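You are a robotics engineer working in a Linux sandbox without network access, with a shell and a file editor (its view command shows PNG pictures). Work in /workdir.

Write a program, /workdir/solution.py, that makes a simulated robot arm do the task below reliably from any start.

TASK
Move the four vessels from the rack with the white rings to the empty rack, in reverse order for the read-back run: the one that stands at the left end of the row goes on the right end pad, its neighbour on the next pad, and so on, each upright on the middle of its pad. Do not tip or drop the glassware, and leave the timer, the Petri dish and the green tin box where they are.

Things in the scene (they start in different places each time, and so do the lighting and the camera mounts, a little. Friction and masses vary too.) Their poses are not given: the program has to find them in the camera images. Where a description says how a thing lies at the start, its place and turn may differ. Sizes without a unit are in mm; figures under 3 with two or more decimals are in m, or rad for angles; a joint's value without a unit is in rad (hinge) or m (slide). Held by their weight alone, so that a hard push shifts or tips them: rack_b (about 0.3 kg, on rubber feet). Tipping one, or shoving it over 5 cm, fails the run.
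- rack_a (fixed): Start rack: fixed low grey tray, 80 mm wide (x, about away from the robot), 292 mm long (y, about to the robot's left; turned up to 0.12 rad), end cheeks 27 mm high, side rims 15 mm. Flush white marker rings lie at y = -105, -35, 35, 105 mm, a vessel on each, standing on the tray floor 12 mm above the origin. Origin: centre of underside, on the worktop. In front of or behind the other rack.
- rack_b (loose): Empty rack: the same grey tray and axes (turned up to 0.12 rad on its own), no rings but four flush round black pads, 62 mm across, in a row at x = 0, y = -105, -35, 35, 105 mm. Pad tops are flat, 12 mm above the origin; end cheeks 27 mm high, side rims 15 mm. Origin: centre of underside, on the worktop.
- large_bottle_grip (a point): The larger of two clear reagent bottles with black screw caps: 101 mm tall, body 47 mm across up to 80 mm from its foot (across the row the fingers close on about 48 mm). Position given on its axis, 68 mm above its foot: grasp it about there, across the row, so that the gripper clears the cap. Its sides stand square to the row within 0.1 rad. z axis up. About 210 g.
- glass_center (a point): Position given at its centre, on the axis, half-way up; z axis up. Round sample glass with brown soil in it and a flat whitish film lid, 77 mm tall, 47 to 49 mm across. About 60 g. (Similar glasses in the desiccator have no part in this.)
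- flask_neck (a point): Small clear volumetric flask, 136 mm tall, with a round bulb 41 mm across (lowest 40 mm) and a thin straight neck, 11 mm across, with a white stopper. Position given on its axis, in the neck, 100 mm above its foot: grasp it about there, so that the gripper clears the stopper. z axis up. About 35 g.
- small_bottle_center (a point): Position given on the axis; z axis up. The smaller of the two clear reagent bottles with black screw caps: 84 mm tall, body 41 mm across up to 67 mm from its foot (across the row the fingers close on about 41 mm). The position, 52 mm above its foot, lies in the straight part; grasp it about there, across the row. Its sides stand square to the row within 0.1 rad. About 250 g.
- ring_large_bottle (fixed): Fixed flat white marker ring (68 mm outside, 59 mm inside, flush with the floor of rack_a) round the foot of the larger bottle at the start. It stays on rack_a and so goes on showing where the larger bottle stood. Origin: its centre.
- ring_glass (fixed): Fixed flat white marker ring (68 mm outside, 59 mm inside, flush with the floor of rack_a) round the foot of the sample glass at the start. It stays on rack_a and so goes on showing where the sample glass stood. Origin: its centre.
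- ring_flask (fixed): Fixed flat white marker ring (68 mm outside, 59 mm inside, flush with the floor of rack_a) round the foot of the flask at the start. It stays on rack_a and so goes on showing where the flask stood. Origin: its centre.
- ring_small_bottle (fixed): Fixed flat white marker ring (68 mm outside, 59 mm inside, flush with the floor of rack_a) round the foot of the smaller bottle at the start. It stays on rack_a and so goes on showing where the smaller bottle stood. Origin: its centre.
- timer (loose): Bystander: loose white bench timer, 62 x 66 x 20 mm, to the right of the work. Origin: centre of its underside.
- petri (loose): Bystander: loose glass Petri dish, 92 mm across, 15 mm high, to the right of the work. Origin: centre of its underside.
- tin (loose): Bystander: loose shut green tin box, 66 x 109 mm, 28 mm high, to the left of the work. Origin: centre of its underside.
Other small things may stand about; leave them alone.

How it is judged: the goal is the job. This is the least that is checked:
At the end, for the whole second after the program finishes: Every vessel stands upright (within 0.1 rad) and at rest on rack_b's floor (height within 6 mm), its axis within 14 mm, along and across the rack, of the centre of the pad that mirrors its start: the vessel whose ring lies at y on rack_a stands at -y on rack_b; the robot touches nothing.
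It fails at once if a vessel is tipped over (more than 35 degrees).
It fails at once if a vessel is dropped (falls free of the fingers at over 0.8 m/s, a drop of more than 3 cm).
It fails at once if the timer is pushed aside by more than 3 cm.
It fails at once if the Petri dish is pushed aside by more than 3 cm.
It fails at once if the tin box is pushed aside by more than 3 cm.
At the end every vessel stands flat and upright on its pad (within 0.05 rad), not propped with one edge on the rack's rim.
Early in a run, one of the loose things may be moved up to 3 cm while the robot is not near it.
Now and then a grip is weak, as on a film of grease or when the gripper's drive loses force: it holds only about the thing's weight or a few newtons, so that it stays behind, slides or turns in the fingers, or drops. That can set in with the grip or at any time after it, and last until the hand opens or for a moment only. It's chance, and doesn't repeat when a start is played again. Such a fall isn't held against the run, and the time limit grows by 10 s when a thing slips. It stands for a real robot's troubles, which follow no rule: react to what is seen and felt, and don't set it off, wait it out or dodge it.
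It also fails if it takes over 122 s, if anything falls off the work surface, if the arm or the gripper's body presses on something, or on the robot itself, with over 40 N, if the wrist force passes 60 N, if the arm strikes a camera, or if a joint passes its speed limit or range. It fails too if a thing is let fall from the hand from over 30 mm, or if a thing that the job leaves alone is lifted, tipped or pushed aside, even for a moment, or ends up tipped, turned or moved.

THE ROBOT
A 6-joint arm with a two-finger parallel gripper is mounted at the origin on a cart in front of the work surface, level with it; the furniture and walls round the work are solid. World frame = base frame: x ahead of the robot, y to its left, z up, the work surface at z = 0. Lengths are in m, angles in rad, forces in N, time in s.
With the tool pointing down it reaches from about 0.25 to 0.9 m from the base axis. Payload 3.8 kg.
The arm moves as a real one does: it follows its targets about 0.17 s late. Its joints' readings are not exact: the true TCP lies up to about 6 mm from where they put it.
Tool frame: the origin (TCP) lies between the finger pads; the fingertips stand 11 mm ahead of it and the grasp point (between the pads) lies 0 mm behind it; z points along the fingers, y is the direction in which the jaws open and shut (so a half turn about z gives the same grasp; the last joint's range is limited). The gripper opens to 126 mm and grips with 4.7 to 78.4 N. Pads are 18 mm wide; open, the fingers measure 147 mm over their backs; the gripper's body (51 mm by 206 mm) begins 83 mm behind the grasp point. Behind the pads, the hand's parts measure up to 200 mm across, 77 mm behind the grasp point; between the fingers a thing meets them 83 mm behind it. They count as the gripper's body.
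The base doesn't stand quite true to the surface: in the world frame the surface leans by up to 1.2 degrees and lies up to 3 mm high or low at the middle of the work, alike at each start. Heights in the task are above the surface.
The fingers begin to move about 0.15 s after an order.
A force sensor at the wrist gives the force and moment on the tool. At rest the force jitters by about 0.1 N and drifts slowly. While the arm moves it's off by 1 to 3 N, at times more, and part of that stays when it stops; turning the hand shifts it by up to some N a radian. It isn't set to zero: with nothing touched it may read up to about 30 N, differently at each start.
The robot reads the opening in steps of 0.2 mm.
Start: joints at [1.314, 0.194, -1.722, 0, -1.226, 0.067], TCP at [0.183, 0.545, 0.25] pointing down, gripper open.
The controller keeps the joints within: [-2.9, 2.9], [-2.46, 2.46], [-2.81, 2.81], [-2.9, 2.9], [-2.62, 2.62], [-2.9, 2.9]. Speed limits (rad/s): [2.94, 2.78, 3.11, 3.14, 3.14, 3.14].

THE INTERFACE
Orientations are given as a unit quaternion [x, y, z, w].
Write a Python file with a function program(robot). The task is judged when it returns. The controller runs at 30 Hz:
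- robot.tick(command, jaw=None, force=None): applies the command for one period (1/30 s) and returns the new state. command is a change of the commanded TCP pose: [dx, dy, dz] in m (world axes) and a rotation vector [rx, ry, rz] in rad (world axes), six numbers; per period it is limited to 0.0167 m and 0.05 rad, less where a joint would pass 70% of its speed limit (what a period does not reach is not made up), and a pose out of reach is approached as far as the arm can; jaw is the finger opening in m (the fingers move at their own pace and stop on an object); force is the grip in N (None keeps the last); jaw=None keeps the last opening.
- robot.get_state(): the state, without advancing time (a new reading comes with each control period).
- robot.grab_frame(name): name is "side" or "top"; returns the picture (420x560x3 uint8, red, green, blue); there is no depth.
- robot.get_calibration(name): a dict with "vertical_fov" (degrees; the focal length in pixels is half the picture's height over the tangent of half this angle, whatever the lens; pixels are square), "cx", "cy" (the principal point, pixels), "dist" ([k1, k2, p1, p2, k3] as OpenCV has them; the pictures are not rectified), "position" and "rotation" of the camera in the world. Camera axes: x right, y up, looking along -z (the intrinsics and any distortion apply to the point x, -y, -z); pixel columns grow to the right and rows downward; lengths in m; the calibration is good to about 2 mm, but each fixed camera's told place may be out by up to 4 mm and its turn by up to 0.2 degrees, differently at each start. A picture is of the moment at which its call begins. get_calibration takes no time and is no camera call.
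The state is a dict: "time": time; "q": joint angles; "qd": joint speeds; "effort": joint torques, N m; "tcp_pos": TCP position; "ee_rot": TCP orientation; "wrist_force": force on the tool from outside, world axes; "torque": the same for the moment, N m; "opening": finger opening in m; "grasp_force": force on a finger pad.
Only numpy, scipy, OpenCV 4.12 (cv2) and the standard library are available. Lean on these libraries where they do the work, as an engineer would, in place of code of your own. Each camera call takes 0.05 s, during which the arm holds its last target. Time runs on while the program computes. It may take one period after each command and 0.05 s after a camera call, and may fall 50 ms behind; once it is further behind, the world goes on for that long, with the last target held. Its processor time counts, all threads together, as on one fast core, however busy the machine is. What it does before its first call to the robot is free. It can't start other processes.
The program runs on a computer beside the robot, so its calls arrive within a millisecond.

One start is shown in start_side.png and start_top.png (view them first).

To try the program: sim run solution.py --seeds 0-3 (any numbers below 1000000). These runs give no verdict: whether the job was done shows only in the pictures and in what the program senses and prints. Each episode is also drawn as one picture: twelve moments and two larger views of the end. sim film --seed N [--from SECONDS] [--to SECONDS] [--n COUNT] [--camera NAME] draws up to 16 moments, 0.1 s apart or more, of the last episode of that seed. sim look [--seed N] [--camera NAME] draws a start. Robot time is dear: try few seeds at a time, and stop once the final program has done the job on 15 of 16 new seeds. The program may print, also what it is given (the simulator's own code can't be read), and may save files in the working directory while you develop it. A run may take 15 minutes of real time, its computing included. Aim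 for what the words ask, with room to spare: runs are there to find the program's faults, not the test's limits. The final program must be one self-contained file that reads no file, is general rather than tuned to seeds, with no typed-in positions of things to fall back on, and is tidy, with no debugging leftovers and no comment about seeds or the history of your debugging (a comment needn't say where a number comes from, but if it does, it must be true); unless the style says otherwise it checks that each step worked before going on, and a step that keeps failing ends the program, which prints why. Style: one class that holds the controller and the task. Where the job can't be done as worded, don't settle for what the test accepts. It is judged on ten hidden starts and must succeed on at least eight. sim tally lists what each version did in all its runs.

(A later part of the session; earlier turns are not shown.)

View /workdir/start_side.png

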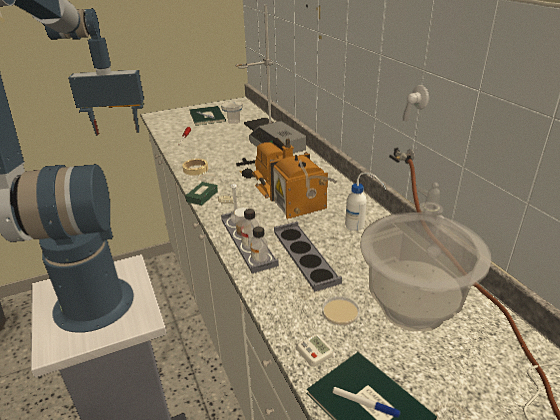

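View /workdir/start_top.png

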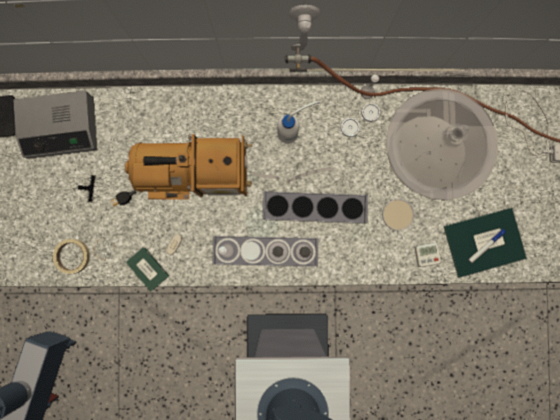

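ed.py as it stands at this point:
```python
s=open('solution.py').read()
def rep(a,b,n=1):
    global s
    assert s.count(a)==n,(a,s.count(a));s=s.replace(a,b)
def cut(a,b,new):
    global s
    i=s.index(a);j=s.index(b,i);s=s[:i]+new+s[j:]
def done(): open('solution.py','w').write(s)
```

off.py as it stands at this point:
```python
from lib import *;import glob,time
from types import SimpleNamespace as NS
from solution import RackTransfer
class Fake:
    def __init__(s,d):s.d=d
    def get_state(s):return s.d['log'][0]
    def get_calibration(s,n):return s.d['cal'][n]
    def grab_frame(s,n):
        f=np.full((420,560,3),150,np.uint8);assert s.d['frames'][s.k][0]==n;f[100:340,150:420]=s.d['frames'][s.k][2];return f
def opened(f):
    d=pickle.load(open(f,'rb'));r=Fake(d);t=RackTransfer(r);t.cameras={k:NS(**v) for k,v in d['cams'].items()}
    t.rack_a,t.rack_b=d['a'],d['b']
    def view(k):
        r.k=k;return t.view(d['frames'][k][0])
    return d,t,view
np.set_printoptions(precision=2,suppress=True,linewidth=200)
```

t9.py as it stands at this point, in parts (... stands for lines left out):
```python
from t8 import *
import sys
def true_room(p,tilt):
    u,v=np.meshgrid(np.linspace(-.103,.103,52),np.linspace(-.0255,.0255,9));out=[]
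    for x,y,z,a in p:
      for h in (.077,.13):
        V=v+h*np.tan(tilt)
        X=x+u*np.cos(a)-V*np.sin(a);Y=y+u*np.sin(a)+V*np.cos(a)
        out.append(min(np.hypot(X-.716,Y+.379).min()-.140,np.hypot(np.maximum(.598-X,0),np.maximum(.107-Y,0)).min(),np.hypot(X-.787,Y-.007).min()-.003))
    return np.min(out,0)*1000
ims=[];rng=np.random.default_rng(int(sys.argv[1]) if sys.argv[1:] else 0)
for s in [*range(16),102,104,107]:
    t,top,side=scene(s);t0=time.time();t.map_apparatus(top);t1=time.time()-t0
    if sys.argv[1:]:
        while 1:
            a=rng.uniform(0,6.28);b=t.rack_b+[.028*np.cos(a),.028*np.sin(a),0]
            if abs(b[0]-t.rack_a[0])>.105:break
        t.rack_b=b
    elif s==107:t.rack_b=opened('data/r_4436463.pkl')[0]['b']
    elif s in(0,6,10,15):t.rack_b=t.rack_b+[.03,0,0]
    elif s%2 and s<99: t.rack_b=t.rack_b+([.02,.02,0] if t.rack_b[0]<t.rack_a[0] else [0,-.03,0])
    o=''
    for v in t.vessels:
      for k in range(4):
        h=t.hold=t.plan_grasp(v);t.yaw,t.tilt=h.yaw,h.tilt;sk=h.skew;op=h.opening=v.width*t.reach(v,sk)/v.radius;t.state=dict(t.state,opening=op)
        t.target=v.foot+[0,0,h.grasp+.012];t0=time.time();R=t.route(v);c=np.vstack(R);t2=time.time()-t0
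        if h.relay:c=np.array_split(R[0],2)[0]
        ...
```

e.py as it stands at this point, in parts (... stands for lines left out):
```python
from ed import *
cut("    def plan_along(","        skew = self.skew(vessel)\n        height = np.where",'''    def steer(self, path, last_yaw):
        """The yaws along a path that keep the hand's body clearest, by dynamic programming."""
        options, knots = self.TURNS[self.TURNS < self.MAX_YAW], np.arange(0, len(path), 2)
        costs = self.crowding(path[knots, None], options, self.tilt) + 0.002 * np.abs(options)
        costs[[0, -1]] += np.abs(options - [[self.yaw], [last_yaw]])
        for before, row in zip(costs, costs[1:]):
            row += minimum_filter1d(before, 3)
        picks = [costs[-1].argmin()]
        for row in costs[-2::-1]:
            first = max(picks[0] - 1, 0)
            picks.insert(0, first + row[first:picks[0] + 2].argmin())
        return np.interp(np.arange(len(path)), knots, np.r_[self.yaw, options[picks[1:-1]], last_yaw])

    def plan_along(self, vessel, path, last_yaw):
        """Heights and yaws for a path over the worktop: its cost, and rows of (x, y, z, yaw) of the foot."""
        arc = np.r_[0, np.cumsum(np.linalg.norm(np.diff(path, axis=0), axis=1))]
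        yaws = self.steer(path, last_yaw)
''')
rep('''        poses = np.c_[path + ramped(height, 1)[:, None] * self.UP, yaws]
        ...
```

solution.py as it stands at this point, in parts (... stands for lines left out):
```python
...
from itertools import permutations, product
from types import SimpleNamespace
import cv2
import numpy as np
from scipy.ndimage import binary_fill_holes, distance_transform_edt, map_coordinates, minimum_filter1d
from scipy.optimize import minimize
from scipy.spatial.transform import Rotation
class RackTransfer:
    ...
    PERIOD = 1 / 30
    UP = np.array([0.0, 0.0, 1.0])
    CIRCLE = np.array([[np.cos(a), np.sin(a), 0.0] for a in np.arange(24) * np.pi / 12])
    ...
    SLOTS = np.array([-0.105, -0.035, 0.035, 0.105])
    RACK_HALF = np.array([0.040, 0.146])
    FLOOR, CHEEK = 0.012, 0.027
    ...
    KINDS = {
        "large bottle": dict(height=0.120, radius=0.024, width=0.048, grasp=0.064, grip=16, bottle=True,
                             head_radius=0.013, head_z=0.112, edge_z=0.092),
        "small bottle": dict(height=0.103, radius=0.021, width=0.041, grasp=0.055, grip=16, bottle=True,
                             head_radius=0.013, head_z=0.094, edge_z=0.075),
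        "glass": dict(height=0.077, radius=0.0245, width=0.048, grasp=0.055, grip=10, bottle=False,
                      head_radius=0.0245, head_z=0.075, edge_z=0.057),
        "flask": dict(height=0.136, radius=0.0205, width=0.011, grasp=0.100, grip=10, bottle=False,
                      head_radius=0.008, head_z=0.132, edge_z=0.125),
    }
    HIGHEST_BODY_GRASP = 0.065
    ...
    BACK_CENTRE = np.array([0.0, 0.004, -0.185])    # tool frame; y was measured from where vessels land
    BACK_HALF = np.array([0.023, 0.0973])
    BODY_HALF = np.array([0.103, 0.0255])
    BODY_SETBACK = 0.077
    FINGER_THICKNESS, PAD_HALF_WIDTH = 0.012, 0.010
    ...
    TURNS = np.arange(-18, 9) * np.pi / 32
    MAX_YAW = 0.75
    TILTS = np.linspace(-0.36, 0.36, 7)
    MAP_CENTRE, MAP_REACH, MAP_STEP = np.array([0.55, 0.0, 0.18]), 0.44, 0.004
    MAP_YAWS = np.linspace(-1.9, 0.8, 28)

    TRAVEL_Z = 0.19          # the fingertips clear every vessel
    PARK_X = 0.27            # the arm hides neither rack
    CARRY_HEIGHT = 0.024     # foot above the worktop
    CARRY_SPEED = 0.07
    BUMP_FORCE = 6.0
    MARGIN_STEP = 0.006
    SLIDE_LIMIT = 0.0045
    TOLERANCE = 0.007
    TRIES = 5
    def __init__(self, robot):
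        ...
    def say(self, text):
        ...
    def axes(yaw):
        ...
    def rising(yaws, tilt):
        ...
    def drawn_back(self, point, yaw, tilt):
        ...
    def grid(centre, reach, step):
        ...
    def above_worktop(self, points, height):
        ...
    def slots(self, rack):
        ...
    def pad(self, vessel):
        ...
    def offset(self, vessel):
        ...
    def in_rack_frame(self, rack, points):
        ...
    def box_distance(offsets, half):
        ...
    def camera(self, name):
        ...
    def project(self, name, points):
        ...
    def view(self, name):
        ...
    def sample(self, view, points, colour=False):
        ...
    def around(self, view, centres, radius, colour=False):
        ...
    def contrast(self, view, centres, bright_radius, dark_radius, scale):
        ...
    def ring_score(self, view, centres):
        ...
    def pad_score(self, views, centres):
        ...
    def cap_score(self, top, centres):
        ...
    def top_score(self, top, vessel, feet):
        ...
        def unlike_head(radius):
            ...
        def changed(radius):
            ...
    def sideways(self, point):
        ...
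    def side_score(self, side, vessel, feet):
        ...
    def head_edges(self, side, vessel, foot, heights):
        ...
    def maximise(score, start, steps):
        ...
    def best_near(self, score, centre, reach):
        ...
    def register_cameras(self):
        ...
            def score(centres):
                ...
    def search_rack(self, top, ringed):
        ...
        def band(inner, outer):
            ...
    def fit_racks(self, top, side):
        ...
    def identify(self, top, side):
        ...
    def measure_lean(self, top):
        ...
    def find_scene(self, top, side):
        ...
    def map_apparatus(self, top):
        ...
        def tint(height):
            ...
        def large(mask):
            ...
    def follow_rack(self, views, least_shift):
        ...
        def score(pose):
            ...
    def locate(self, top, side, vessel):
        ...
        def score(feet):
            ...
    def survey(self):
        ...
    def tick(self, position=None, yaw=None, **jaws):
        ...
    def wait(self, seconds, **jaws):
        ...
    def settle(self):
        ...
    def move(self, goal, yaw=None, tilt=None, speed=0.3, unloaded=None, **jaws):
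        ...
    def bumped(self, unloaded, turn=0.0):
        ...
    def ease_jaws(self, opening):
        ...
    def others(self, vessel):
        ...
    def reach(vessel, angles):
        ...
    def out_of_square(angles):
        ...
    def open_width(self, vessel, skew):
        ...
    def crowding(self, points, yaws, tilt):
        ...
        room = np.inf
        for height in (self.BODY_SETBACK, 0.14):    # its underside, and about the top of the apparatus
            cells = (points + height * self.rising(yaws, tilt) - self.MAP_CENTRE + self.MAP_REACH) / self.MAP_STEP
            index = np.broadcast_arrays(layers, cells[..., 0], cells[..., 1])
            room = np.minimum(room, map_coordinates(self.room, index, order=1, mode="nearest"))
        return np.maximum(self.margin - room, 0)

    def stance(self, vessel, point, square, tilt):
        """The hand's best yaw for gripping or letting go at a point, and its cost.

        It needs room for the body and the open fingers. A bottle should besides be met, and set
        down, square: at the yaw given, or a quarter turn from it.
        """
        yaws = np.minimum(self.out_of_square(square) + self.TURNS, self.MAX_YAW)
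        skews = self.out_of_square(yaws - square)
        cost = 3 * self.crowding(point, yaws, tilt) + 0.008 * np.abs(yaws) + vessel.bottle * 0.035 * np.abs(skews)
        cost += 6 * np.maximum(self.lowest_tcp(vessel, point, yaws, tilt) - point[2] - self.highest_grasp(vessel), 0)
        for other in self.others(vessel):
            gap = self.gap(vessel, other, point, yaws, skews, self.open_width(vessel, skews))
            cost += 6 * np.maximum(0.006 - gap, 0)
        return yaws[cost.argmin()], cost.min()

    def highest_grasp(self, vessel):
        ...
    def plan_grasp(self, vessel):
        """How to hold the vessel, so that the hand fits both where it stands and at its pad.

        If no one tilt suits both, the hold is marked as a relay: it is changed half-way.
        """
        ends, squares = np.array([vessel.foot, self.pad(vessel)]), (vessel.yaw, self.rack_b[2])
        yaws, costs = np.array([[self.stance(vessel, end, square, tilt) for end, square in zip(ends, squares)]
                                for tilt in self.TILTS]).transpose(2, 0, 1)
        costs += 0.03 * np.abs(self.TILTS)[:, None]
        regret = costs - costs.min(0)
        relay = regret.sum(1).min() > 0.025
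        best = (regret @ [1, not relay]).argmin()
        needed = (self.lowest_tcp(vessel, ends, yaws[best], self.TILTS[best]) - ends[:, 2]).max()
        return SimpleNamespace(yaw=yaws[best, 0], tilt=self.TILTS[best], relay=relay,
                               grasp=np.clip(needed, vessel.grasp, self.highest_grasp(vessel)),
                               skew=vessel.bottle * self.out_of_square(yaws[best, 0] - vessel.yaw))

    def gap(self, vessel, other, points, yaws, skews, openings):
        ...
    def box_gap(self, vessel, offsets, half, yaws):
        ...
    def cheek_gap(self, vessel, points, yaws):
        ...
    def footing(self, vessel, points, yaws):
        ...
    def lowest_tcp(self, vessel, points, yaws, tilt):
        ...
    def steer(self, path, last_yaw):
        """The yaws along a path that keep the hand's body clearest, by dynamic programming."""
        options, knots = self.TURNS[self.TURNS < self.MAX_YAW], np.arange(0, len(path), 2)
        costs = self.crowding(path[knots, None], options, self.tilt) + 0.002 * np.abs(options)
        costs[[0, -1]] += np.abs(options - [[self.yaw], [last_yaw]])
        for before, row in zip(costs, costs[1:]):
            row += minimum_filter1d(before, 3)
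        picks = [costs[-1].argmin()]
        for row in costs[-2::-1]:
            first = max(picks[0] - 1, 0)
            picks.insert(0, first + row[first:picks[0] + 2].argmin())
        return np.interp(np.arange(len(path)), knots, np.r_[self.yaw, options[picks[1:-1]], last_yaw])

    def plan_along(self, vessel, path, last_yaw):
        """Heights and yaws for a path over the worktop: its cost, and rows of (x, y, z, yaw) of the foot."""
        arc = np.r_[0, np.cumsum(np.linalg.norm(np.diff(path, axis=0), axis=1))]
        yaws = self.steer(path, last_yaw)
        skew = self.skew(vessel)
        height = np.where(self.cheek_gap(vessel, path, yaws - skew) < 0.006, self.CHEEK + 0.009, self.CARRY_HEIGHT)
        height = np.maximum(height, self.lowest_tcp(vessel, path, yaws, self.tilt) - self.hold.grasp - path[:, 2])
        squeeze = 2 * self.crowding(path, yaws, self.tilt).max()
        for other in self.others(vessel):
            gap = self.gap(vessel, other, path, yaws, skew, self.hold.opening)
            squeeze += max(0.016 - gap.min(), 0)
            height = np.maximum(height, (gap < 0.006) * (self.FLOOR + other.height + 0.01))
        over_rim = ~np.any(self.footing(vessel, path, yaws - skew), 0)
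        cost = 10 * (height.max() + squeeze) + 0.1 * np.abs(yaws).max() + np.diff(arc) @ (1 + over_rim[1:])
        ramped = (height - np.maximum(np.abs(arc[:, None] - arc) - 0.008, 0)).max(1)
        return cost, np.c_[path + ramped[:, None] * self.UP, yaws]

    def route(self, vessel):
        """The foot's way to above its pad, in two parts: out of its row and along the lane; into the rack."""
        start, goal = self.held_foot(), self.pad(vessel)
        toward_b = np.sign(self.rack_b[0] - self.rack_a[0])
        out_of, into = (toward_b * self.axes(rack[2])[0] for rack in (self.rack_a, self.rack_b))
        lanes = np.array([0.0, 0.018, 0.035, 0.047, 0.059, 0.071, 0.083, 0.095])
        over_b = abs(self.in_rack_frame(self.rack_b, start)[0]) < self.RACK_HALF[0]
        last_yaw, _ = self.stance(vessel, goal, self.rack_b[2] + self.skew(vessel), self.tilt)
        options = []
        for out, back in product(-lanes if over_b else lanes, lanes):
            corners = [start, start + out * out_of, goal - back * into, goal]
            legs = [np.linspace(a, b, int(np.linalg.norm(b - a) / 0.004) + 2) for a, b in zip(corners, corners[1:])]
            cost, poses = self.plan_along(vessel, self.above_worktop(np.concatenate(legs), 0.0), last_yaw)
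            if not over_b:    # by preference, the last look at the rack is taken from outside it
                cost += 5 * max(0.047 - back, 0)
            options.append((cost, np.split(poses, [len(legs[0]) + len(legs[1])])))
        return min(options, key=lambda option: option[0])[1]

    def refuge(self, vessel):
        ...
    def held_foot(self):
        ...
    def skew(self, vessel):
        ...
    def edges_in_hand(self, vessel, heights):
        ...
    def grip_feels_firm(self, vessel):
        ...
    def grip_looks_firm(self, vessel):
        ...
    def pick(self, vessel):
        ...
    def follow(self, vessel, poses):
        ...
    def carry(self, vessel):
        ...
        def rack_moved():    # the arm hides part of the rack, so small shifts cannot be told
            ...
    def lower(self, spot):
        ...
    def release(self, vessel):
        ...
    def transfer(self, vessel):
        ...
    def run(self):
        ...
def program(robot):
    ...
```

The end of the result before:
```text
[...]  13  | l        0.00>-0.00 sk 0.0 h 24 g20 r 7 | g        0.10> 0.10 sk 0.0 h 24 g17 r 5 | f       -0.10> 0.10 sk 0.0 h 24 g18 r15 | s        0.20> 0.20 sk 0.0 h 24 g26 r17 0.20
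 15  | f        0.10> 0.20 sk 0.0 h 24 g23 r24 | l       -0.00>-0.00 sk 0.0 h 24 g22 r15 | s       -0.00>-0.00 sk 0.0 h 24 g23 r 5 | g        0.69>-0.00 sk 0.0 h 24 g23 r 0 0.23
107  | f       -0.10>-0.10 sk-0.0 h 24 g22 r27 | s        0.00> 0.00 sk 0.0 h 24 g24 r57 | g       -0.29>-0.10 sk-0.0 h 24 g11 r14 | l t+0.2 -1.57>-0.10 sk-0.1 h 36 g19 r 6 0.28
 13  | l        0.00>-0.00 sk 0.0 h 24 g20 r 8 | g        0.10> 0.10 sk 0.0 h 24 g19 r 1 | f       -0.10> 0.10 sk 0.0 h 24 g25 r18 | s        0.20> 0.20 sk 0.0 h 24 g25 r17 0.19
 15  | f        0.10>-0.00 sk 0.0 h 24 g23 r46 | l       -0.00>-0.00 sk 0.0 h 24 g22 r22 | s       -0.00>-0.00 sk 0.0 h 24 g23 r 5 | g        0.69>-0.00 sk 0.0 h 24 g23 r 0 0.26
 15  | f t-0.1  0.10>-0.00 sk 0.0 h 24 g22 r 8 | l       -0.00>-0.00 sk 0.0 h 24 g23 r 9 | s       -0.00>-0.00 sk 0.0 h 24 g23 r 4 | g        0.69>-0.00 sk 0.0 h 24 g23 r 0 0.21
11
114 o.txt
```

```bash
cd /workdir && sed -i 's/self.tilt) + 0.002 \* np.abs(options)/self.tilt) + 0.0002 * np.abs(options)/' solution.py && for k in 1 2 3 4 5 6 7 8; do python3 t9.py $k > o$k.txt & done; wait; cd /workdir; python3 t9.py >o0.txt; cat o[0-8].txt > o.txt; grep -E 'r ?-?[0-6] |\*|g ?-?[0-5] ' o.txt; grep -c 't[+-]' o.txt; wc -l o.txt
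```

```text
 15  | f        0.10> 0.10 sk 0.0 h 24 g19 r22 | l       -0.00>-0.20 sk-0.2 h 24 g22 r17 | s       -0.00>-0.00 sk 0.0 h 24 g20 r 6 | g        0.69>-0.00 sk 0.0 h 24 g23 r 0 0.21
  5  | f        0.29> 0.10 sk 0.0 h 24 g26 r 4 | s       -0.00> 0.00 sk 0.0 h 24 g16 r39 | g        0.10> 0.10 sk 0.0 h 24 g19 r99 | l       -0.00> 0.00 sk 0.0 h 24 g21 r79 0.38
 15  | f        0.10>-0.00 sk 0.0 h 24 g19 r33 | l       -0.00>-0.00 sk 0.0 h 24 g22 r21 | s       -0.00>-0.00 sk 0.0 h 24 g23 r 5 | g        0.69>-0.00 sk 0.0 h 24 g23 r 0 0.21
107  | f       -0.10> 0.39 sk 0.0 h 24 g19 r20 | s        0.00> 0.00 sk 0.0 h 24 g24 r29 | g       -0.29>-0.10 sk-0.0 h 24 g19 r14 | l       -1.57>-0.10 sk-0.1 h 24 g15 r 5 0.21
 13  | l        0.00>-0.00 sk 0.0 h 24 g20 r 8 | g        0.10> 0.10 sk 0.0 h 24 g19 r 1 | f       -0.10> 0.10 sk 0.0 h 24 g25 r18 | s        0.20> 0.20 sk 0.0 h 24 g26 r15 0.46
 15  | f t-0.1  0.10>-0.00 sk 0.0 h 24 g20 r12 | l       -0.00>-0.00 sk 0.0 h 24 g22 r17 | s       -0.00>-0.00 sk 0.0 h 24 g18 r 3 | g        0.69>-0.00 sk 0.0 h 24 g23 r 0 0.21
 13  | l        0.00>-1.57 sk 0.0 h 36 g20 r 9 | g        0.10> 0.20 sk 0.0 h 24 g18 r 0 | f       -0.10> 0.10 sk 0.0 h 24 g16 r15 | s        0.20> 0.20 sk 0.0 h 24 g26 r17 0.15
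 15  | f        0.10>-0.00 sk 0.0 h 24 g23 r42 | l       -0.00>-0.00 sk 0.0 h 24 g22 r22 | s       -0.00>-0.00 sk 0.0 h 24 g23 r 7 | g        0.69>-0.00 sk 0.0 h 24 g23 r 0 0.19
107  | f       -0.10> 0.39 sk 0.0 h 24 g19 r19 | s        0.00> 0.00 sk 0.0 h 24 g24 r30 | g       -0.29>-0.10 sk-0.0 h 24 g19 r14 | l       -1.57>-0.10 sk-0.1 h 24 g15 r 4 0.25
 13  | l        0.00>-0.00 sk 0.0 h 24 g20 r 7 | g        0.10> 0.10 sk 0.0 h 24 g17 r 5 | f       -0.10> 0.10 sk 0.0 h 24 g18 r15 | s        0.20> 0.20 sk 0.0 h 24 g26 r17 0.68
 15  | f        0.10> 0.20 sk 0.0 h 24 g23 r24 | l       -0.00>-0.00 sk 0.0 h 24 g22 r15 | s       -0.00>-0.00 sk 0.0 h 24 g23 r 5 | g        0.69>-0.00 sk 0.0 h 24 g23 r 0 0.24
107  | f       -0.10>-0.10 sk-0.0 h 24 g22 r27 | s        0.00> 0.00 sk 0.0 h 24 g24 r57 | g       -0.29>-0.10 sk-0.0 h 24 g11 r16 | l t+0.2 -1.57>-0.10 sk-0.1 h 36 g19 r 6 0.19
 13  | l        0.00>-0.00 sk 0.0 h 24 g20 r 8 | g        0.10> 0.10 sk 0.0 h 24 g19 r 1 | f       -0.10> 0.10 sk 0.0 h 24 g25 r18 | s        0.20> 0.20 sk 0.0 h 24 g26 r18 0.56
 15  | f        0.10>-0.00 sk 0.0 h 24 g23 r46 | l       -0.00>-0.00 sk 0.0 h 24 g22 r22 | s       -0.00>-0.00 sk 0.0 h 24 g23 r 7 | g        0.69>-0.00 sk 0.0 h 24 g23 r 0 0.22
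 15  | f t-0.1  0.10>-0.00 sk 0.0 h 24 g22 r 6 | l       -0.00>-0.00 sk 0.0 h 24 g23 r 9 | s       -0.00>-0.00 sk 0.0 h 24 g23 r 4 | g        0.69>-0.00 sk 0.0 h 24 g23 r 0 0.20
  5  | f        0.29> 0.10 sk 0.0 h 24 g28 r 5 | s       -0.00> 0.00 sk 0.0 h 24 g16 r43 | g        0.10> 0.10 sk 0.0 h 24 g18 r99 | l       -0.00> 0.00 sk 0.0 h 24 g21 r79 0.33
 14  | l        0.00> 0.00 sk 0.0 h 36 g20 r 5 | f       -0.10>-0.10 sk-0.0 h 24 g20 r66 | g       -0.10>-0.10 sk-0.0 h 24 g22 r79 | s        0.00> 0.00 sk 0.0 h 24 g23 r25 0.19
 15  | f t-0.1  0.10>-0.00 sk 0.0 h 24 g22 r 6 | l       -0.00>-0.00 sk 0.0 h 24 g23 r 9 | s       -0.00>-0.00 sk 0.0 h 24 g23 r 6 | g        0.69>-0.00 sk 0.0 h 24 g23 r 0 0.32
 13  | l        0.00>-0.00 sk 0.0 h 24 g20 r 7 | g        0.10> 0.10 sk 0.0 h 24 g19 r 4 | f       -0.10> 0.10 sk 0.0 h 24 g25 r18 | s        0.20> 0.20 sk 0.0 h 24 g26 r17 0.51
 15  | f        0.10>-0.00 sk 0.0 h 24 g23 r41 | l       -0.00>-0.00 sk 0.0 h 24 g22 r22 | s       -0.00>-0.00 sk 0.0 h 24 g16 r 6 | g        0.69>-0.00 sk 0.0 h 36 g23 r 4 0.25
18
171 o.txt
```

```bash
cd /workdir && sed -e "s/^        if h.relay:c=/        if true_room(c,h.tilt)<5:\n            print(s,v.name,v.foot,t.pad(v),t.rack_b);A=np.c_[c[:,:2]*1000,c[:,3],t.crowding(c[:,:3],c[:,3],t.tilt)*1000,[true_room([x],t.tilt) for x in c]];print(A[A[:,-1]<12])\n        if h.relay:c=/" -e "s/^    print('%3d'.*//" t9.py > t16.py; python3 t16.py 2;  python3 t16.py 1
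```

```text
13 glass [ 0.67 -0.1   0.01] [0.47 0.12 0.01] [ 0.46  0.08 -0.12]
[[515.74 110.53  -0.49   0.    10.18]
 [514.17 114.19  -0.49   0.     7.81]
 [514.17 114.19  -0.49   0.     7.81]
 [510.28 114.65  -0.49   0.     9.28]
 [506.39 115.12  -0.49   0.    10.68]
 [502.5  115.58  -0.44   0.07   7.63]
 [498.61 116.04  -0.39   3.17   4.2 ]
 [494.72 116.5   -0.34   6.35   1.19]
 [490.83 116.96  -0.29   5.83   1.2 ]
 [486.94 117.42  -0.25   1.94   4.95]
 [483.05 117.88  -0.2    0.     8.95]]
15 small bottle [0.47 0.15 0.01] [ 0.63 -0.06  0.01] [ 0.63 -0.03 -0.04]
[[488.82 114.    -0.39   0.     9.83]
 [495.32  99.72  -0.29   0.    11.34]
 [496.95  96.15  -0.25   0.     9.59]
 [498.57  92.58  -0.2    0.     8.04]
 [500.2   89.01  -0.15   0.     6.7 ]
 [501.82  85.44  -0.1    0.     5.49]
 [503.45  81.87  -0.05   0.     4.32]
 [505.07  78.3    0.     0.     3.2 ]
 [506.7   74.73   0.     0.     6.77]
 [508.32  71.16   0.     0.    10.34]]
15 glass [0.48 0.22 0.01] [ 0.62 -0.13  0.01] [ 0.63 -0.03 -0.04]
[[481.81 211.51   0.39   4.81  11.28]
 [482.62 207.62   0.34   5.62   9.81]
 [483.44 203.74   0.29   6.44   8.59]
 [484.26 199.85   0.25   7.26   7.63]
 [485.08 195.97   0.2    8.08   6.93]
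 [485.89 192.08   0.15   8.89   6.48]
 [486.71 188.2    0.1   10.42   6.28]
 [487.53 184.31   0.05  12.06   6.34]
 [488.35 180.43   0.    13.69   6.65]
 [489.16 176.54  -0.05  15.33   4.71]
 [489.98 172.66  -0.1   16.96   3.01]
 [490.8  168.77  -0.15  17.8    1.57]
 [491.62 164.89  -0.2   18.62   0.39]
 [492.44 161.    -0.25  19.44   0.  ]
 [493.25 157.11  -0.29  20.25   0.  ]
 [494.07 153.23  -0.34  21.07   0.  ]
 [494.89 149.34  -0.39  21.89   0.  ]
 [495.71 145.46  -0.44  21.38   0.  ]
 [496.52 141.57  -0.49  18.5    0.  ]
 [497.34 137.69  -0.54   8.32   0.39]
 [498.16 133.8   -0.59   0.96   7.76]
 [498.98 129.92  -0.59   0.    10.46]
 [500.61 122.15  -0.54   0.    11.58]
 [501.43 118.26  -0.49   0.    10.1 ]
 [502.25 114.38  -0.44   0.     8.85]
 [503.06 110.49  -0.39   0.     7.82]
 [503.88 106.61  -0.39   0.    10.88]
 [507.97  87.18  -0.2    0.    11.62]
 [508.79  83.29  -0.15   0.    11.21]
 [509.61  79.41  -0.1    0.    10.73]
 [510.42  75.52  -0.05   0.    10.27]
 [511.24  71.64   0.     0.     9.86]]
5 flask [ 0.59 -0.21  0.01] [0.46 0.12 0.02] [ 0.45  0.01 -0.11]
[[498.86 112.58  -0.44   2.45  11.89]
 [494.94 113.02  -0.39   6.1    8.5 ]
 [491.02 113.45  -0.34  11.32   4.46]
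 [487.1  113.89  -0.29  11.2    4.93]
 [483.18 114.33  -0.25   6.18   8.71]]
15 glass [0.48 0.22 0.01] [ 0.64 -0.18  0.  ] [ 0.64 -0.08 -0.04]
[[481.67 211.51   0.39   4.67  11.41]
 [482.43 207.62   0.34   5.43  10.  ]
 [483.18 203.73   0.29   6.18   8.85]
 [483.93 199.85   0.25   6.93   7.96]
 [484.68 195.96   0.2    7.68   7.32]
 [485.43 192.07   0.15   8.43   6.94]
 [486.19 188.19   0.1    9.37   6.81]
 [486.94 184.3    0.05  10.88   6.93]
 [487.69 180.42   0.    12.38   7.31]
 [488.44 176.53  -0.05  13.88   5.43]
 [489.19 172.64  -0.1   15.39   3.8 ]
 [489.95 168.76  -0.15  16.89   2.43]
 [490.7  164.87  -0.2   17.7    1.31]
 [491.45 160.98  -0.25  18.45   0.44]
 [492.2  157.1   -0.29  19.2    0.  ]
 [492.95 153.21  -0.34  19.95   0.  ]
 [493.71 149.32  -0.39  20.71   0.  ]
 [494.46 145.44  -0.44  20.32   0.  ]
 [495.21 141.55  -0.49  17.9    0.  ]
 [495.96 137.67  -0.54   7.9    0.72]
 [496.71 133.78  -0.59   0.     8.51]
 [497.46 129.89  -0.59   0.    11.4 ]
 [499.72 118.23  -0.49   0.    10.98]
 [500.47 114.35  -0.44   0.     9.57]
 [501.22 110.46  -0.39   0.     8.34]
 [501.98 106.57  -0.39   0.    11.76]
 [505.74  87.14  -0.2    0.    11.98]
 [506.49  83.26  -0.15   0.    11.42]
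 [507.24  79.37  -0.1    0.    10.92]
 [507.99  75.48  -0.05   0.    10.5 ]
 [508.74  71.6    0.     0.     9.9 ]]
107 large bottle [0.5  0.16 0.02] [ 0.72 -0.2   0.01] [ 0.7  -0.1   0.13]
[[ 656.75 -205.      0.      0.      8.5 ]
 [ 658.33 -208.63    0.      1.63    4.88]
 [ 658.33 -208.63    0.      1.63    4.88]
 [ 662.24 -208.13    0.      1.13    5.37]
 [ 666.14 -207.63    0.      0.63    5.87]
 [ 670.04 -207.13    0.      0.13    6.37]
 [ 673.94 -206.64    0.      0.      6.86]
 [ 677.84 -206.14    0.      0.      7.36]
 [ 681.74 -205.64    0.      0.      7.86]
 [ 685.65 -205.14    0.      0.      8.36]
 [ 689.55 -204.65    0.      0.      8.85]
 [ 693.45 -204.15    0.      0.      9.35]
 [ 697.35 -203.65    0.      0.      9.85]
 [ 701.25 -203.15    0.      0.     10.35]
 [ 705.16 -202.66    0.      0.     10.85]
 [ 709.06 -202.16    0.01    0.     11.43]
 [ 712.96 -201.66    0.03    0.     11.85]]
```

```bash
cd /workdir && cat > e.py <<'E'
from ed import *
cut("    def stance(self","        It needs room for",'''    def stances(self, vessel, point, square, tilt):
        """Yaws of the hand for gripping or letting go at a point, and their costs.

''')
rep("        return yaws[cost.argmin()], cost.min()\n","        return yaws, cost\n")
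cut("        yaws, costs = np.array([[self.stance(","        regret =",'''        yaws, costs = np.array([[self.stances(vessel, end, square, tilt) for end, square in zip(ends, squares)]
                                for tilt in self.TILTS]).transpose(2, 0, 1, 3)
        yaws = np.take_along_axis(yaws, costs.argmin(-1)[..., None], -1)[..., 0]
        costs = costs.min(-1) + 0.03 * np.abs(self.TILTS)[:, None]
''')
cut("    def steer(","        for before, row in zip(costs",'''    def steer(self, path, options, last_costs):
        """The yaws along a path that keep the hand's body clearest, by dynamic programming."""
        knots = np.arange(0, len(path), 2)
        costs = self.crowding(path[knots, None], options, self.tilt) + 0.0002 * np.abs(options)
        costs[0] += np.abs(options - self.yaw)
        costs[-1] += last_costs
''')
rep("np.r_[self.yaw, options[picks[1:-1]], last_yaw])","np.r_[self.yaw, options[picks[1:]]])")
rep("def plan_along(self, vessel, path, last_yaw):","def plan_along(self, vessel, path, options, last_costs):")
rep("yaws = self.steer(path, last_yaw)","yaws = self.steer(path, options, last_costs)")
rep("squeeze = 2 * self.crowding(path, yaws, self.tilt).max()","squeeze = 2 * self.crowding(path, yaws, self.tilt).max() + np.interp(yaws[-1], options, last_costs)")
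rep('''        last_yaw, _ = self.stance(vessel, goal, self.rack_b[2] + self.skew(vessel), self.tilt)
        options = []
        for out, back in product(-lanes if over_b else lanes, lanes):
''','''        stances = self.stances(vessel, goal, self.rack_b[2] + self.skew(vessel), self.tilt)
        options = []
        for out, back in product(-lanes if over_b else np.r_[-0.03, -0.015, lanes], lanes):
''')
rep("0.0), last_yaw)","0.0), *stances)")
done()
E
python3 e.py; for k in 1 2 3 4 5 6 7 8; do python3 t9.py $k > o$k.txt & done; wait; cd /workdir; python3 t9.py |tee o0.txt; cat o[0-8].txt > o.txt; grep -E 'r ?-?[0-6] |\*|g ?-?[0-5] ' o.txt; grep -c 't[+-]' o.txt; wc -l o.txt
```

```text
  0  | f       -0.00> 0.00 sk 0.0 h 24 g25 r28 | g       -0.00> 0.00 sk 0.0 h 24 g22 r42 | s       -0.00> 0.00 sk 0.0 h 24 g21 r16 | l       -0.00> 0.00 sk 0.0 h 24 g15 r13 0.31
  1  | g       -0.10>-0.00 sk 0.0 h 36 g19 r34 | l        0.00>-0.00 sk 0.0 h 36 g21 r39 | s        0.00>-0.00 sk 0.0 h 36 g17 r26 | f       -0.10>-0.00 sk 0.0 h 24 g28 r26 0.20
  2  | f        0.10> 0.10 sk 0.0 h 24 g20 r60 | l        0.00>-0.00 sk 0.0 h 24 g17 r81 | s        0.00>-0.00 sk 0.0 h 24 g19 r74 | g        0.00> 0.10 sk 0.0 h 36 g22 r12 0.23
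  3  | l       -0.00>-0.00 sk 0.0 h 24 g16 r31 | s       -0.00>-0.00 sk 0.0 h 24 g21 r99 | g       -0.00> 0.10 sk 0.0 h 24 g22 r96 | f       -0.00> 0.10 sk 0.0 h 24 g25 r42 0.20
  4  | f       -0.10> 0.10 sk 0.0 h 24 g23 r39 | l        0.00>-0.00 sk 0.0 h 24 g21 r87 | s        0.00>-0.00 sk 0.0 h 24 g18 r78 | g       -0.10> 0.10 sk 0.0 h 24 g11 r 9 0.23
  5  | f        0.29>-0.10 sk-0.0 h 24 g28 r16 | s       -0.00> 0.00 sk 0.0 h 24 g19 r26 | g        0.10> 0.10 sk 0.0 h 24 g18 r96 | l       -0.00> 0.00 sk 0.0 h 24 g21 r79 0.19
  6  | l       -0.00> 0.10 sk 0.1 h 24 g19 r20 | g       -0.00>-0.29 sk-0.0 h 24 g19 r19 | s       -0.00> 0.00 sk 0.0 h 24 g24 r70 | f       -0.00> 0.00 sk 0.0 h 24 g28 r31 0.23
  7  | g        0.10>-0.10 sk-0.0 h 36 g21 r18 | s       -0.00> 0.00 sk 0.0 h 36 g22 r29 | l       -0.00> 0.00 sk 0.0 h 24 g 8 r66 | f        0.10>-0.10 sk-0.0 h 24 g22 r74 0.18
  8  | l       -0.00> 0.00 sk 0.0 h 24 g15 r99 | g       -0.10> 0.00 sk 0.0 h 24 g20 r99 | f       -0.10> 0.00 sk 0.0 h 36 g25 r61 | s       -0.00> 0.29 sk 0.3 h 36 g23 r21 0.24
  9  | l       -0.00>-0.00 sk 0.0 h 36 g18 r23 | f       -0.10>-0.10 sk-0.0 h 24 g20 r98 | s       -0.00>-0.00 sk 0.0 h 24 g24 r51 | g       -0.10>-0.10 sk-0.0 h 24 g16 r51 0.21
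 10  | s        0.00>-0.00 sk 0.0 h 24 g24 r22 | g        0.10>-0.20 sk-0.0 h 24 g19 r20 | l        0.00>-0.00 sk 0.0 h 24 g22 r62 | f        0.10>-0.10 sk-0.0 h 24 g23 r49 0.21
 11  | s t-0.1  0.00>-0.00 sk 0.0 h 24 g17 r56 | l        0.00>-0.00 sk 0.0 h 24 g20 r82 | f        0.10> 0.10 sk 0.0 h 24 g20 r55 | g       -0.29> 0.29 sk 0.0 h 36 g25 r18 0.23
 12  | l        0.00>-1.57 sk 0.0 h 36 g19 r15 | g        0.10>-0.29 sk-0.0 h 24 g18 r12 | f        0.00> 0.10 sk 0.0 h 24 g25 r21 | s        0.20> 0.20 sk 0.0 h 24 g25 r20 0.18
 13  | l        0.00>-1.57 sk 0.0 h 36 g20 r 9 | g        0.10>-0.49 sk-0.0 h 24 g10 r 9 | f       -0.10> 0.10 sk 0.0 h 24 g21 r13 | s        0.20> 0.20 sk 0.0 h 24 g26 r15 0.25
 14  | l        0.00> 0.00 sk 0.0 h 24 g16 r 4 | f       -0.10>-0.10 sk-0.0 h 24 g22 r66 | g       -0.10>-0.10 sk-0.0 h 24 g21 r79 | s        0.00> 0.00 sk 0.0 h 24 g20 r25 0.20
 15  | f        0.10> 0.10 sk 0.0 h 24 g19 r20 | l       -0.00>-0.20 sk-0.2 h 24 g23 r18 | s       -0.00>-0.00 sk 0.0 h 24 g21 r 3 | g        0.69>-0.00 sk 0.0 h 24 g18 r 5 0.28
102  | l        0.00> 0.00 sk 0.0 h 24 g16 r40 | g        0.10> 0.00 sk 0.0 h 24 g19 r44 | s       -1.57> 0.00 sk 0.0 h 36 g16 r37 | f       -1.18> 0.00 sk 0.0 h 36 g28 r11 0.26
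104  | g        0.10> 0.20 sk 0.0 h 24 g17 r21 | l       -0.00>-0.10 sk-0.1 h 24 g21 r25 | f       -0.29>-0.00 sk 0.0 h 24 g23 r15 | s       -1.57>-0.00 sk 0.0 h 24 g24 r28 0.25
107  | f       -0.10>-0.39 sk-0.0 h 24 g22 r28 | s        0.00>-0.00 sk 0.0 h 24 g24 r53 | g       -0.29>-0.10 sk-0.0 h 24 g17 r16 | l t+0.2 -1.57>-0.10 sk-0.1 h 36 g20 r 8 0.26
 14  | l        0.00> 0.00 sk 0.0 h 24 g16 r 4 | f       -0.10>-0.10 sk-0.0 h 24 g22 r66 | g       -0.10>-0.10 sk-0.0 h 24 g21 r79 | s        0.00> 0.00 sk 0.0 h 24 g20 r25 0.20
 15  | f        0.10> 0.10 sk 0.0 h 24 g19 r20 | l       -0.00>-0.20 sk-0.2 h 24 g23 r18 | s       -0.00>-0.00 sk 0.0 h 24 g21 r 3 | g        0.69>-0.00 sk 0.0 h 24 g18 r 5 0.28
107  | f       -0.10> 0.39 sk 0.0 h 24 g19 r19 | s        0.00> 0.00 sk 0.0 h 24 g24 r29 | g       -0.29>-0.10 sk-0.0 h 24 g20 r15 | l       -1.57>-0.10 sk-0.1 h 24 g15 r 6 0.34
 13  | l        0.00>-0.00 sk 0.0 h 24 g20 r 9 | g        0.10>-0.00 sk 0.0 h 24 g18 r 6 | f       -0.10> 0.10 sk 0.0 h 24 g25 r14 | s        0.20> 0.20 sk 0.0 h 24 g25 r17 0.20
 15  | f        0.10>-0.00 sk 0.0 h 24 g23 r42 | l       -0.00>-0.00 sk 0.0 h 24 g23 r24 | s       -0.00>-0.00 sk 0.0 h 24 g18 r 6 | g        0.69>-0.00 sk 0.0 h 24 g15 r 4 0.27
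107  | f       -0.10> 0.39 sk 0.0 h 24 g19 r19 | s        0.00> 0.00 sk 0.0 h 24 g24 r30 | g       -0.29>-0.10 sk-0.0 h 24 g19 r15 | l       -1.57>-0.10 sk-0.1 h 24 g14 r 5 0.39
 14  | l        0.00> 0.00 sk 0.0 h 36 g15 r 4 | f       -0.10>-0.10 sk-0.0 h 24 g21 r72 | g       -0.10>-0.10 sk-0.0 h 24 g21 r79 | s        0.00> 0.00 sk 0.0 h 24 g22 r25 0.27
 15  | f        0.10> 0.20 sk 0.0 h 24 g23 r23 | l       -0.00>-0.00 sk 0.0 h 24 g23 r15 | s       -0.00>-0.00 sk 0.0 h 24 g23 r 6 | g        0.69>-0.00 sk 0.0 h 24 g18 r 7 0.27
 13  | l        0.00>-0.00 sk 0.0 h 24 g20 r 9 | g        0.10>-0.00 sk 0.0 h 24 g18 r 6 | f       -0.10> 0.10 sk 0.0 h 24 g25 r14 | s        0.20> 0.20 sk 0.0 h 24 g25 r15 0.40
 15  | f t-0.1  0.10>-0.00 sk 0.0 h 24 g22 r 7 | l       -0.00>-0.00 sk 0.0 h 24 g23 r18 | s       -0.00>-0.00 sk 0.0 h 24 g23 r 6 | g        0.69>-0.00 sk 0.0 h 24 g17 r 6 0.56
 15  | f t-0.1  0.10>-0.00 sk 0.0 h 24 g22 r 5 | l       -0.00>-0.00 sk 0.0 h 24 g23 r17 | s       -0.00>-0.00 sk 0.0 h 24 g23 r 5 | g        0.69>-0.00 sk 0.0 h 24 g17 r 7 0.60
18
171 o.txt
```

```bash
cd /workdir && cat solution.py spy.py h4.py > dev.py && sim run dev.py --seeds 107,15,13,8 2>&1 | tail -120
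```

```text
seed 107: ran (67.88 s, 0.53 s of it while the program computed)
  peaks (forces smoothed over 0.04 s; joint_speed as a share of its limit): {'wrist_N': 17.74, 'joint_speed': 0.5}
  printed:
    [  3.2 s] from right to left: flask, small bottle, glass, large bottle
    [  5.0 s] the rack with the pads has moved 27 mm
    [ 13.9 s]   touch 1.5 mm, peak 7.9 N, on tray
    [ 17.1 s]   flask found at [0.  0.5]
    [ 26.9 s]   touch 2.5 mm, peak 11.9 N, on tray
    [ 30.2 s]   small bottle found at [1. 1.]
    [ 43.3 s]   touch 3.3 mm, peak 9.9 N, on tray
    [ 46.6 s]   glass found at [2.  2.5]
    [ 60.9 s] slip while carrying the large bottle
    [ 63.1 s]   touch 4.6 mm, peak 7.9 N, on tray
    [ 66.4 s]   large bottle found at [0.5 2.5]
    [ 66.4 s] done; distances from the pads' centres: flask 0.5 mm, small bottle 1.4 mm, glass 3.2 mm, large bottle 2.5 mm
    data/r_4436463.pkl
seed 15: ran (76.54 s, 0.47 s of it while the program computed)
  peaks (forces smoothed over 0.04 s; joint_speed as a share of its limit): {'wrist_N': 19.41, 'joint_speed': 0.43}
  printed:
    [  3.1 s] from right to left: flask, large bottle, small bottle, glass
    [  5.0 s] the rack with the pads has moved 27 mm
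    [ 12.7 s] slip while carrying the flask
    [ 15.1 s]   touch 2.3 mm, peak 6.2 N, on tray
    [ 18.2 s]   flask found at [2. 3.]
    [ 26.2 s]   touch -3.8 mm, peak 9.8 N, on tray
    [ 29.4 s]   flask found at [0. 0.]
    [ 39.3 s]   touch 3.8 mm, peak 5.0 N, on tray
    [ 42.5 s]   large bottle found at [0.5 2.5]
    [ 54.5 s]   touch 3.4 mm, peak 4.1 N, on tray
    [ 57.7 s]   small bottle found at [1.5 2. ]
    [ 71.8 s]   touch 3.5 mm, peak 10.1 N, on tray
    [ 75.1 s]   glass found at [3.  2.5]
    [ 75.1 s] done; distances from the pads' centres: flask 1.6 mm, large bottle 1.6 mm, small bottle 2.5 mm, glass 3.9 mm
    data/r_4469808.pkl
seed 13: ran (66.16 s, 0.51 s of it while the program computed)
  peaks (forces smoothed over 0.04 s; joint_speed as a share of its limit): {'wrist_N': 16.82, 'joint_speed': 0.41}
  printed:
    [  3.2 s] from right to left: large bottle, glass, flask, small bottle
    [  5.1 s] the rack with the pads has moved 28 mm
    [ 19.1 s]   touch 5.9 mm, peak 16.7 N, on tray
    [ 23.5 s]   large bottle found at [0. 0.]
    [ 35.4 s]   touch 4.5 mm, peak 17.4 N, on tray
    [ 38.0 s]   glass found at [ 2.5 -1.5]
    [ 48.2 s]   touch 2.8 mm, peak 15.0 N, on tray
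    [ 50.8 s]   flask found at [ 1. -2.]
    [ 62.1 s]   touch 2.6 mm, peak 15.1 N, on tray
    [ 64.6 s]   small bottle found at [2.5 0.5]
    [ 64.6 s] done; distances from the pads' centres: large bottle 0.0 mm, glass 2.9 mm, flask 2.2 mm, small bottle 2.5 mm
    data/r_4692012.pkl
seed 8: ran (60.42 s, 0.53 s of it while the program computed)
  peaks (forces smoothed over 0.04 s; joint_speed as a share of its limit): {'wrist_N': 13.88, 'joint_speed': 0.39}
  printed:
    [  3.1 s] from right to left: large bottle, glass, flask, small bottle
    [  5.0 s] the rack with the pads has moved 16 mm
    [ 13.9 s]   touch 4.6 mm, peak 15.0 N, on tray
    [ 16.9 s]   large bottle found at [-0.5  0. ]
    [ 26.0 s]   touch 2.2 mm, peak 14.6 N, on tray
    [ 29.0 s]   glass found at [0.5 0.5]
    [ 39.2 s]   touch 3.1 mm, peak 9.4 N, on tray
    [ 42.1 s]   flask found at [-0.5  0.5]
    [ 56.0 s]   touch 5.0 mm, peak 11.4 N, on tray
    [ 59.0 s]   small bottle found at [1. 2.]
    [ 59.0 s] done; distances from the pads' centres: large bottle 0.5 mm, glass 0.7 mm, flask 0.7 mm, small bottle 2.2 mm
    data/r_4435657.pkl
seed 8 drawn, picture: /workdir/pics/film_70_8.png
seed 13 drawn, picture: /workdir/pics/film_70_13.png
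seed 15 drawn, picture: /workdir/pics/film_70_15.png
seed 107 drawn, picture: /workdir/pics/film_70_107.png
4 run
```

```bash
cd /workdir && cat > t17.py <<'E'
from off import *
import sys
rows=[]
for f,t0,t1,g in (('4436463',58.3,61.5,.064),('4469808',10.2,13.2,.1),('4469808',22.5,25.5,.1)):
    d,t,view=opened('data/r_%s.pkl'%f);r=[]
    ks=[k for k,(n,st,_) in enumerate(d['frames']) if n=='side' and t0<st['time']<t1][-12:]
    for k in ks:
        st=d['frames'][k][1];foot=st['tcp_pos']-[0,0,g]
        P=foot+np.arange(.17,0,-.001)[:170,None,None]*t.UP+np.arange(-.035,.035,.001)[:70,None]*t.sideways(foot)
        im=np.exp(t.sample(view(k),P,True)).copy();cv2.putText(im,'%.1f'%st['time'],(2,165),0,.4,(255,0,0));r.append(im)
    while len(r)<12:r.append(r[0]*0)
    rows.append(np.hstack(r))
save('o2.png',cv2.resize(np.vstack(rows),None,fx=2,fy=2))
E
python3 t17.py
```

View /workdir/o2.png

View /workdir/pics/film_70_107.png

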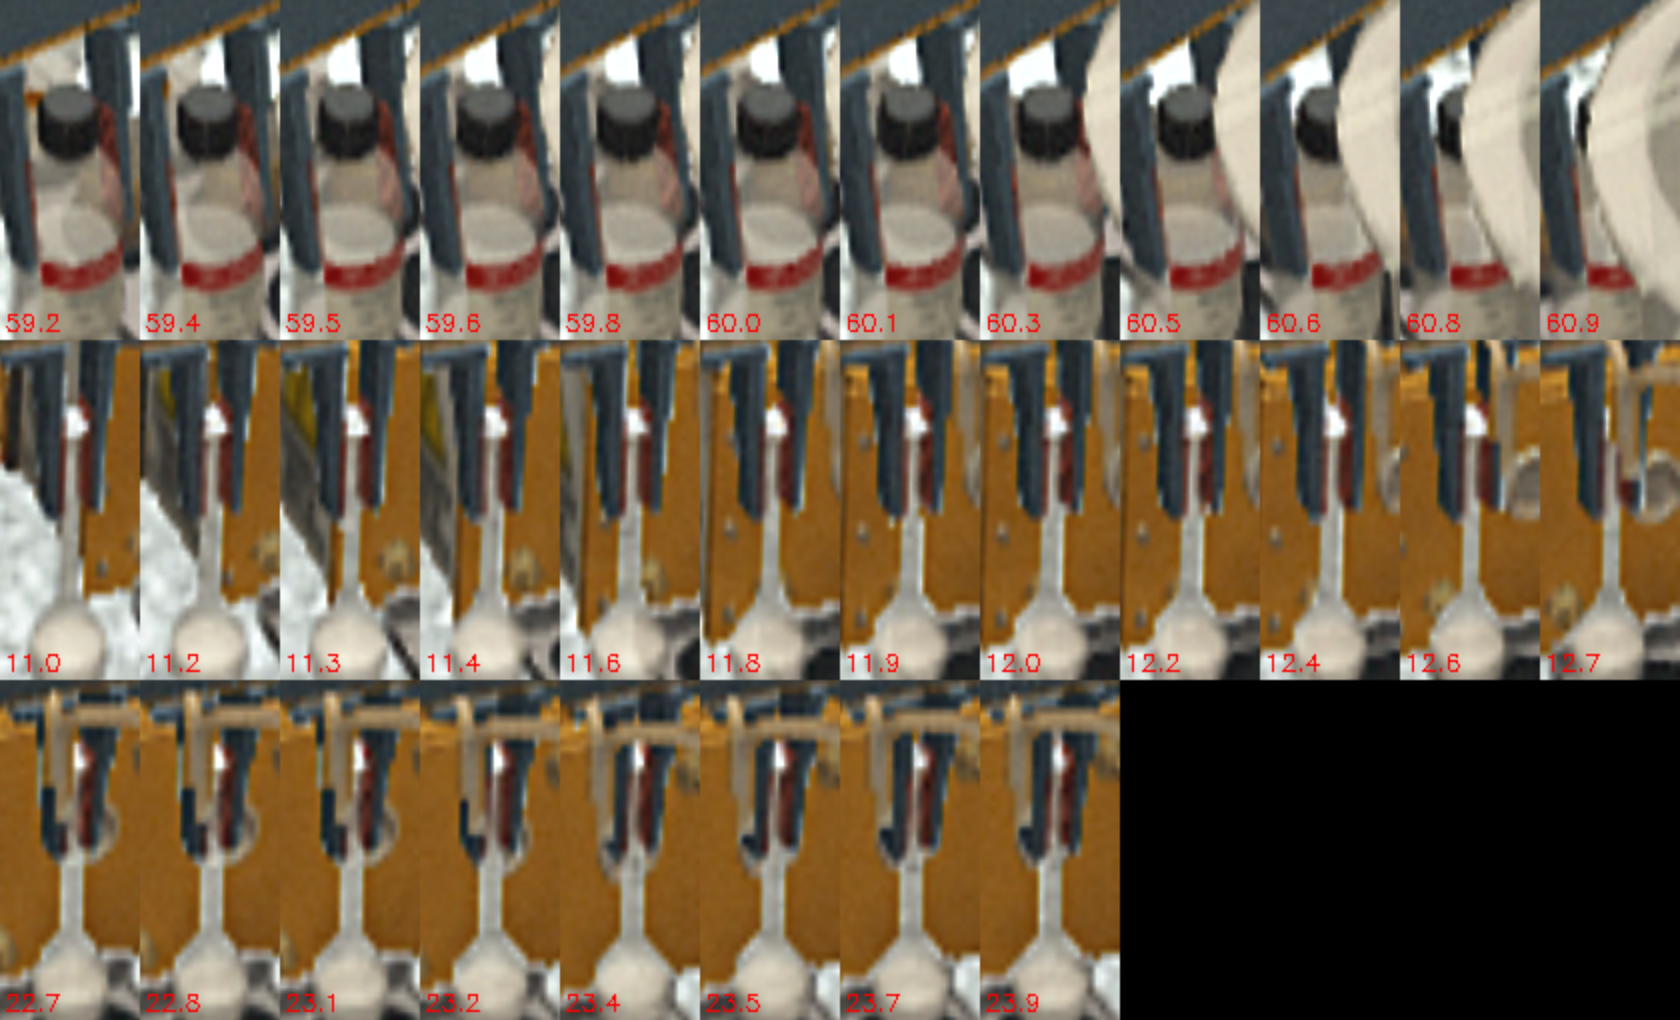

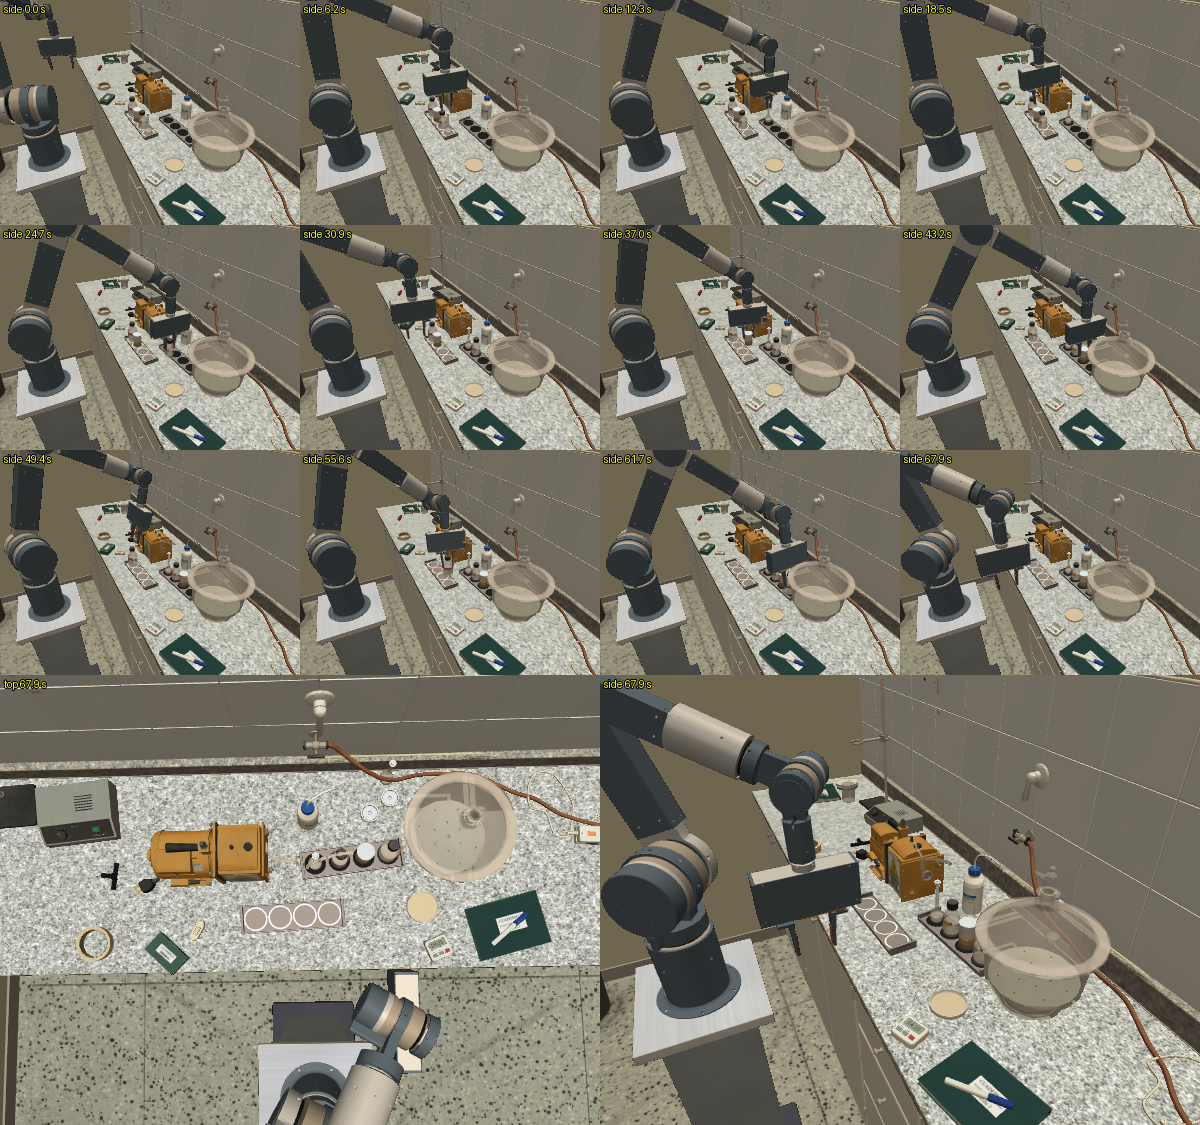

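```bash
cd /workdir && cat > e.py <<'E'
from ed import *
rep("CARRY_HEIGHT = 0.024 ","CARRY_HEIGHT = 0.026 ")
rep("self.CHEEK + 0.009","self.CHEEK + 0.011")
done()
E
python3 e.py; cat > inj3.py <<'E'

def inject(t,spy):
    pg=t.plan_grasp
    def plan(v):
        t.TILTS=np.array([{0:.24,1:-.24,2:.24,3:.24}[v.ring]])
        h=pg(v);h.relay=v.tries==1 and v.ring in(0,3);t.say('  tilt %.2f yaw %.2f grasp %.3f'%(h.tilt,h.yaw,h.grasp));return h
    t.plan_grasp=plan
E
cat solution.py spy.py h4.py inj3.py > dev.py && sim run dev.py --seeds 3 2>&1 | tail -60
```

```text
seed 3: ran (88.09 s, 0.26 s of it while the program computed)
  peaks (forces smoothed over 0.04 s; joint_speed as a share of its limit): {'wrist_N': 17.57, 'joint_speed': 0.44}
  printed:
    [  3.2 s] from right to left: large bottle, small bottle, glass, flask
    [  5.0 s] the rack with the pads has moved 21 mm
    [  5.0 s]   tilt 0.24 yaw 0.02 grasp 0.064
    [  9.7 s] the large bottle needs another grip for its pad: standing it down half-way
    [ 15.3 s]   touch -0.1 mm, peak 14.4 N, on tray
    [ 17.9 s]   large bottle found at [-1.5 -0.5]
    [ 17.9 s]   tilt 0.24 yaw 0.02 grasp 0.064
    [ 26.9 s]   touch 0.2 mm, peak 16.1 N, on tray
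    [ 29.5 s]   large bottle found at [-1.  -0.5]
    [ 29.5 s]   tilt -0.24 yaw 0.02 grasp 0.055
    [ 39.7 s]   touch -0.7 mm, peak 19.7 N, on tray
    [ 42.3 s]   small bottle found at [-0.5 -2. ]
    [ 42.3 s]   tilt 0.24 yaw 0.02 grasp 0.055
    [ 49.7 s]   touch -8.3 mm, peak 1.1 N, on tray
    [ 49.7 s] weak grip on the glass: gripping again
    [ 58.6 s]   touch -1.7 mm, peak 12.5 N, on tray
    [ 61.2 s]   glass found at [-0.5  0. ]
    [ 61.2 s]   tilt 0.24 yaw -0.08 grasp 0.100
    [ 65.6 s] the flask needs another grip for its pad: standing it down half-way
    [ 71.0 s]   touch -0.9 mm, peak 9.5 N, on bench
    [ 73.8 s]   flask found at [-1.5  1.5]
    [ 73.8 s]   tilt 0.24 yaw 0.02 grasp 0.100
    [ 84.2 s]   touch -0.8 mm, peak 9.6 N, on tray
    [ 86.7 s]   flask found at [ 0. -3.]
    [ 86.7 s] done; distances from the pads' centres: large bottle 1.1 mm, small bottle 2.1 mm, glass 0.5 mm, flask 3.0 mm
    data/r_4691037.pkl
seed 3 drawn, picture: /workdir/pics/film_71_3.png
1 run
```

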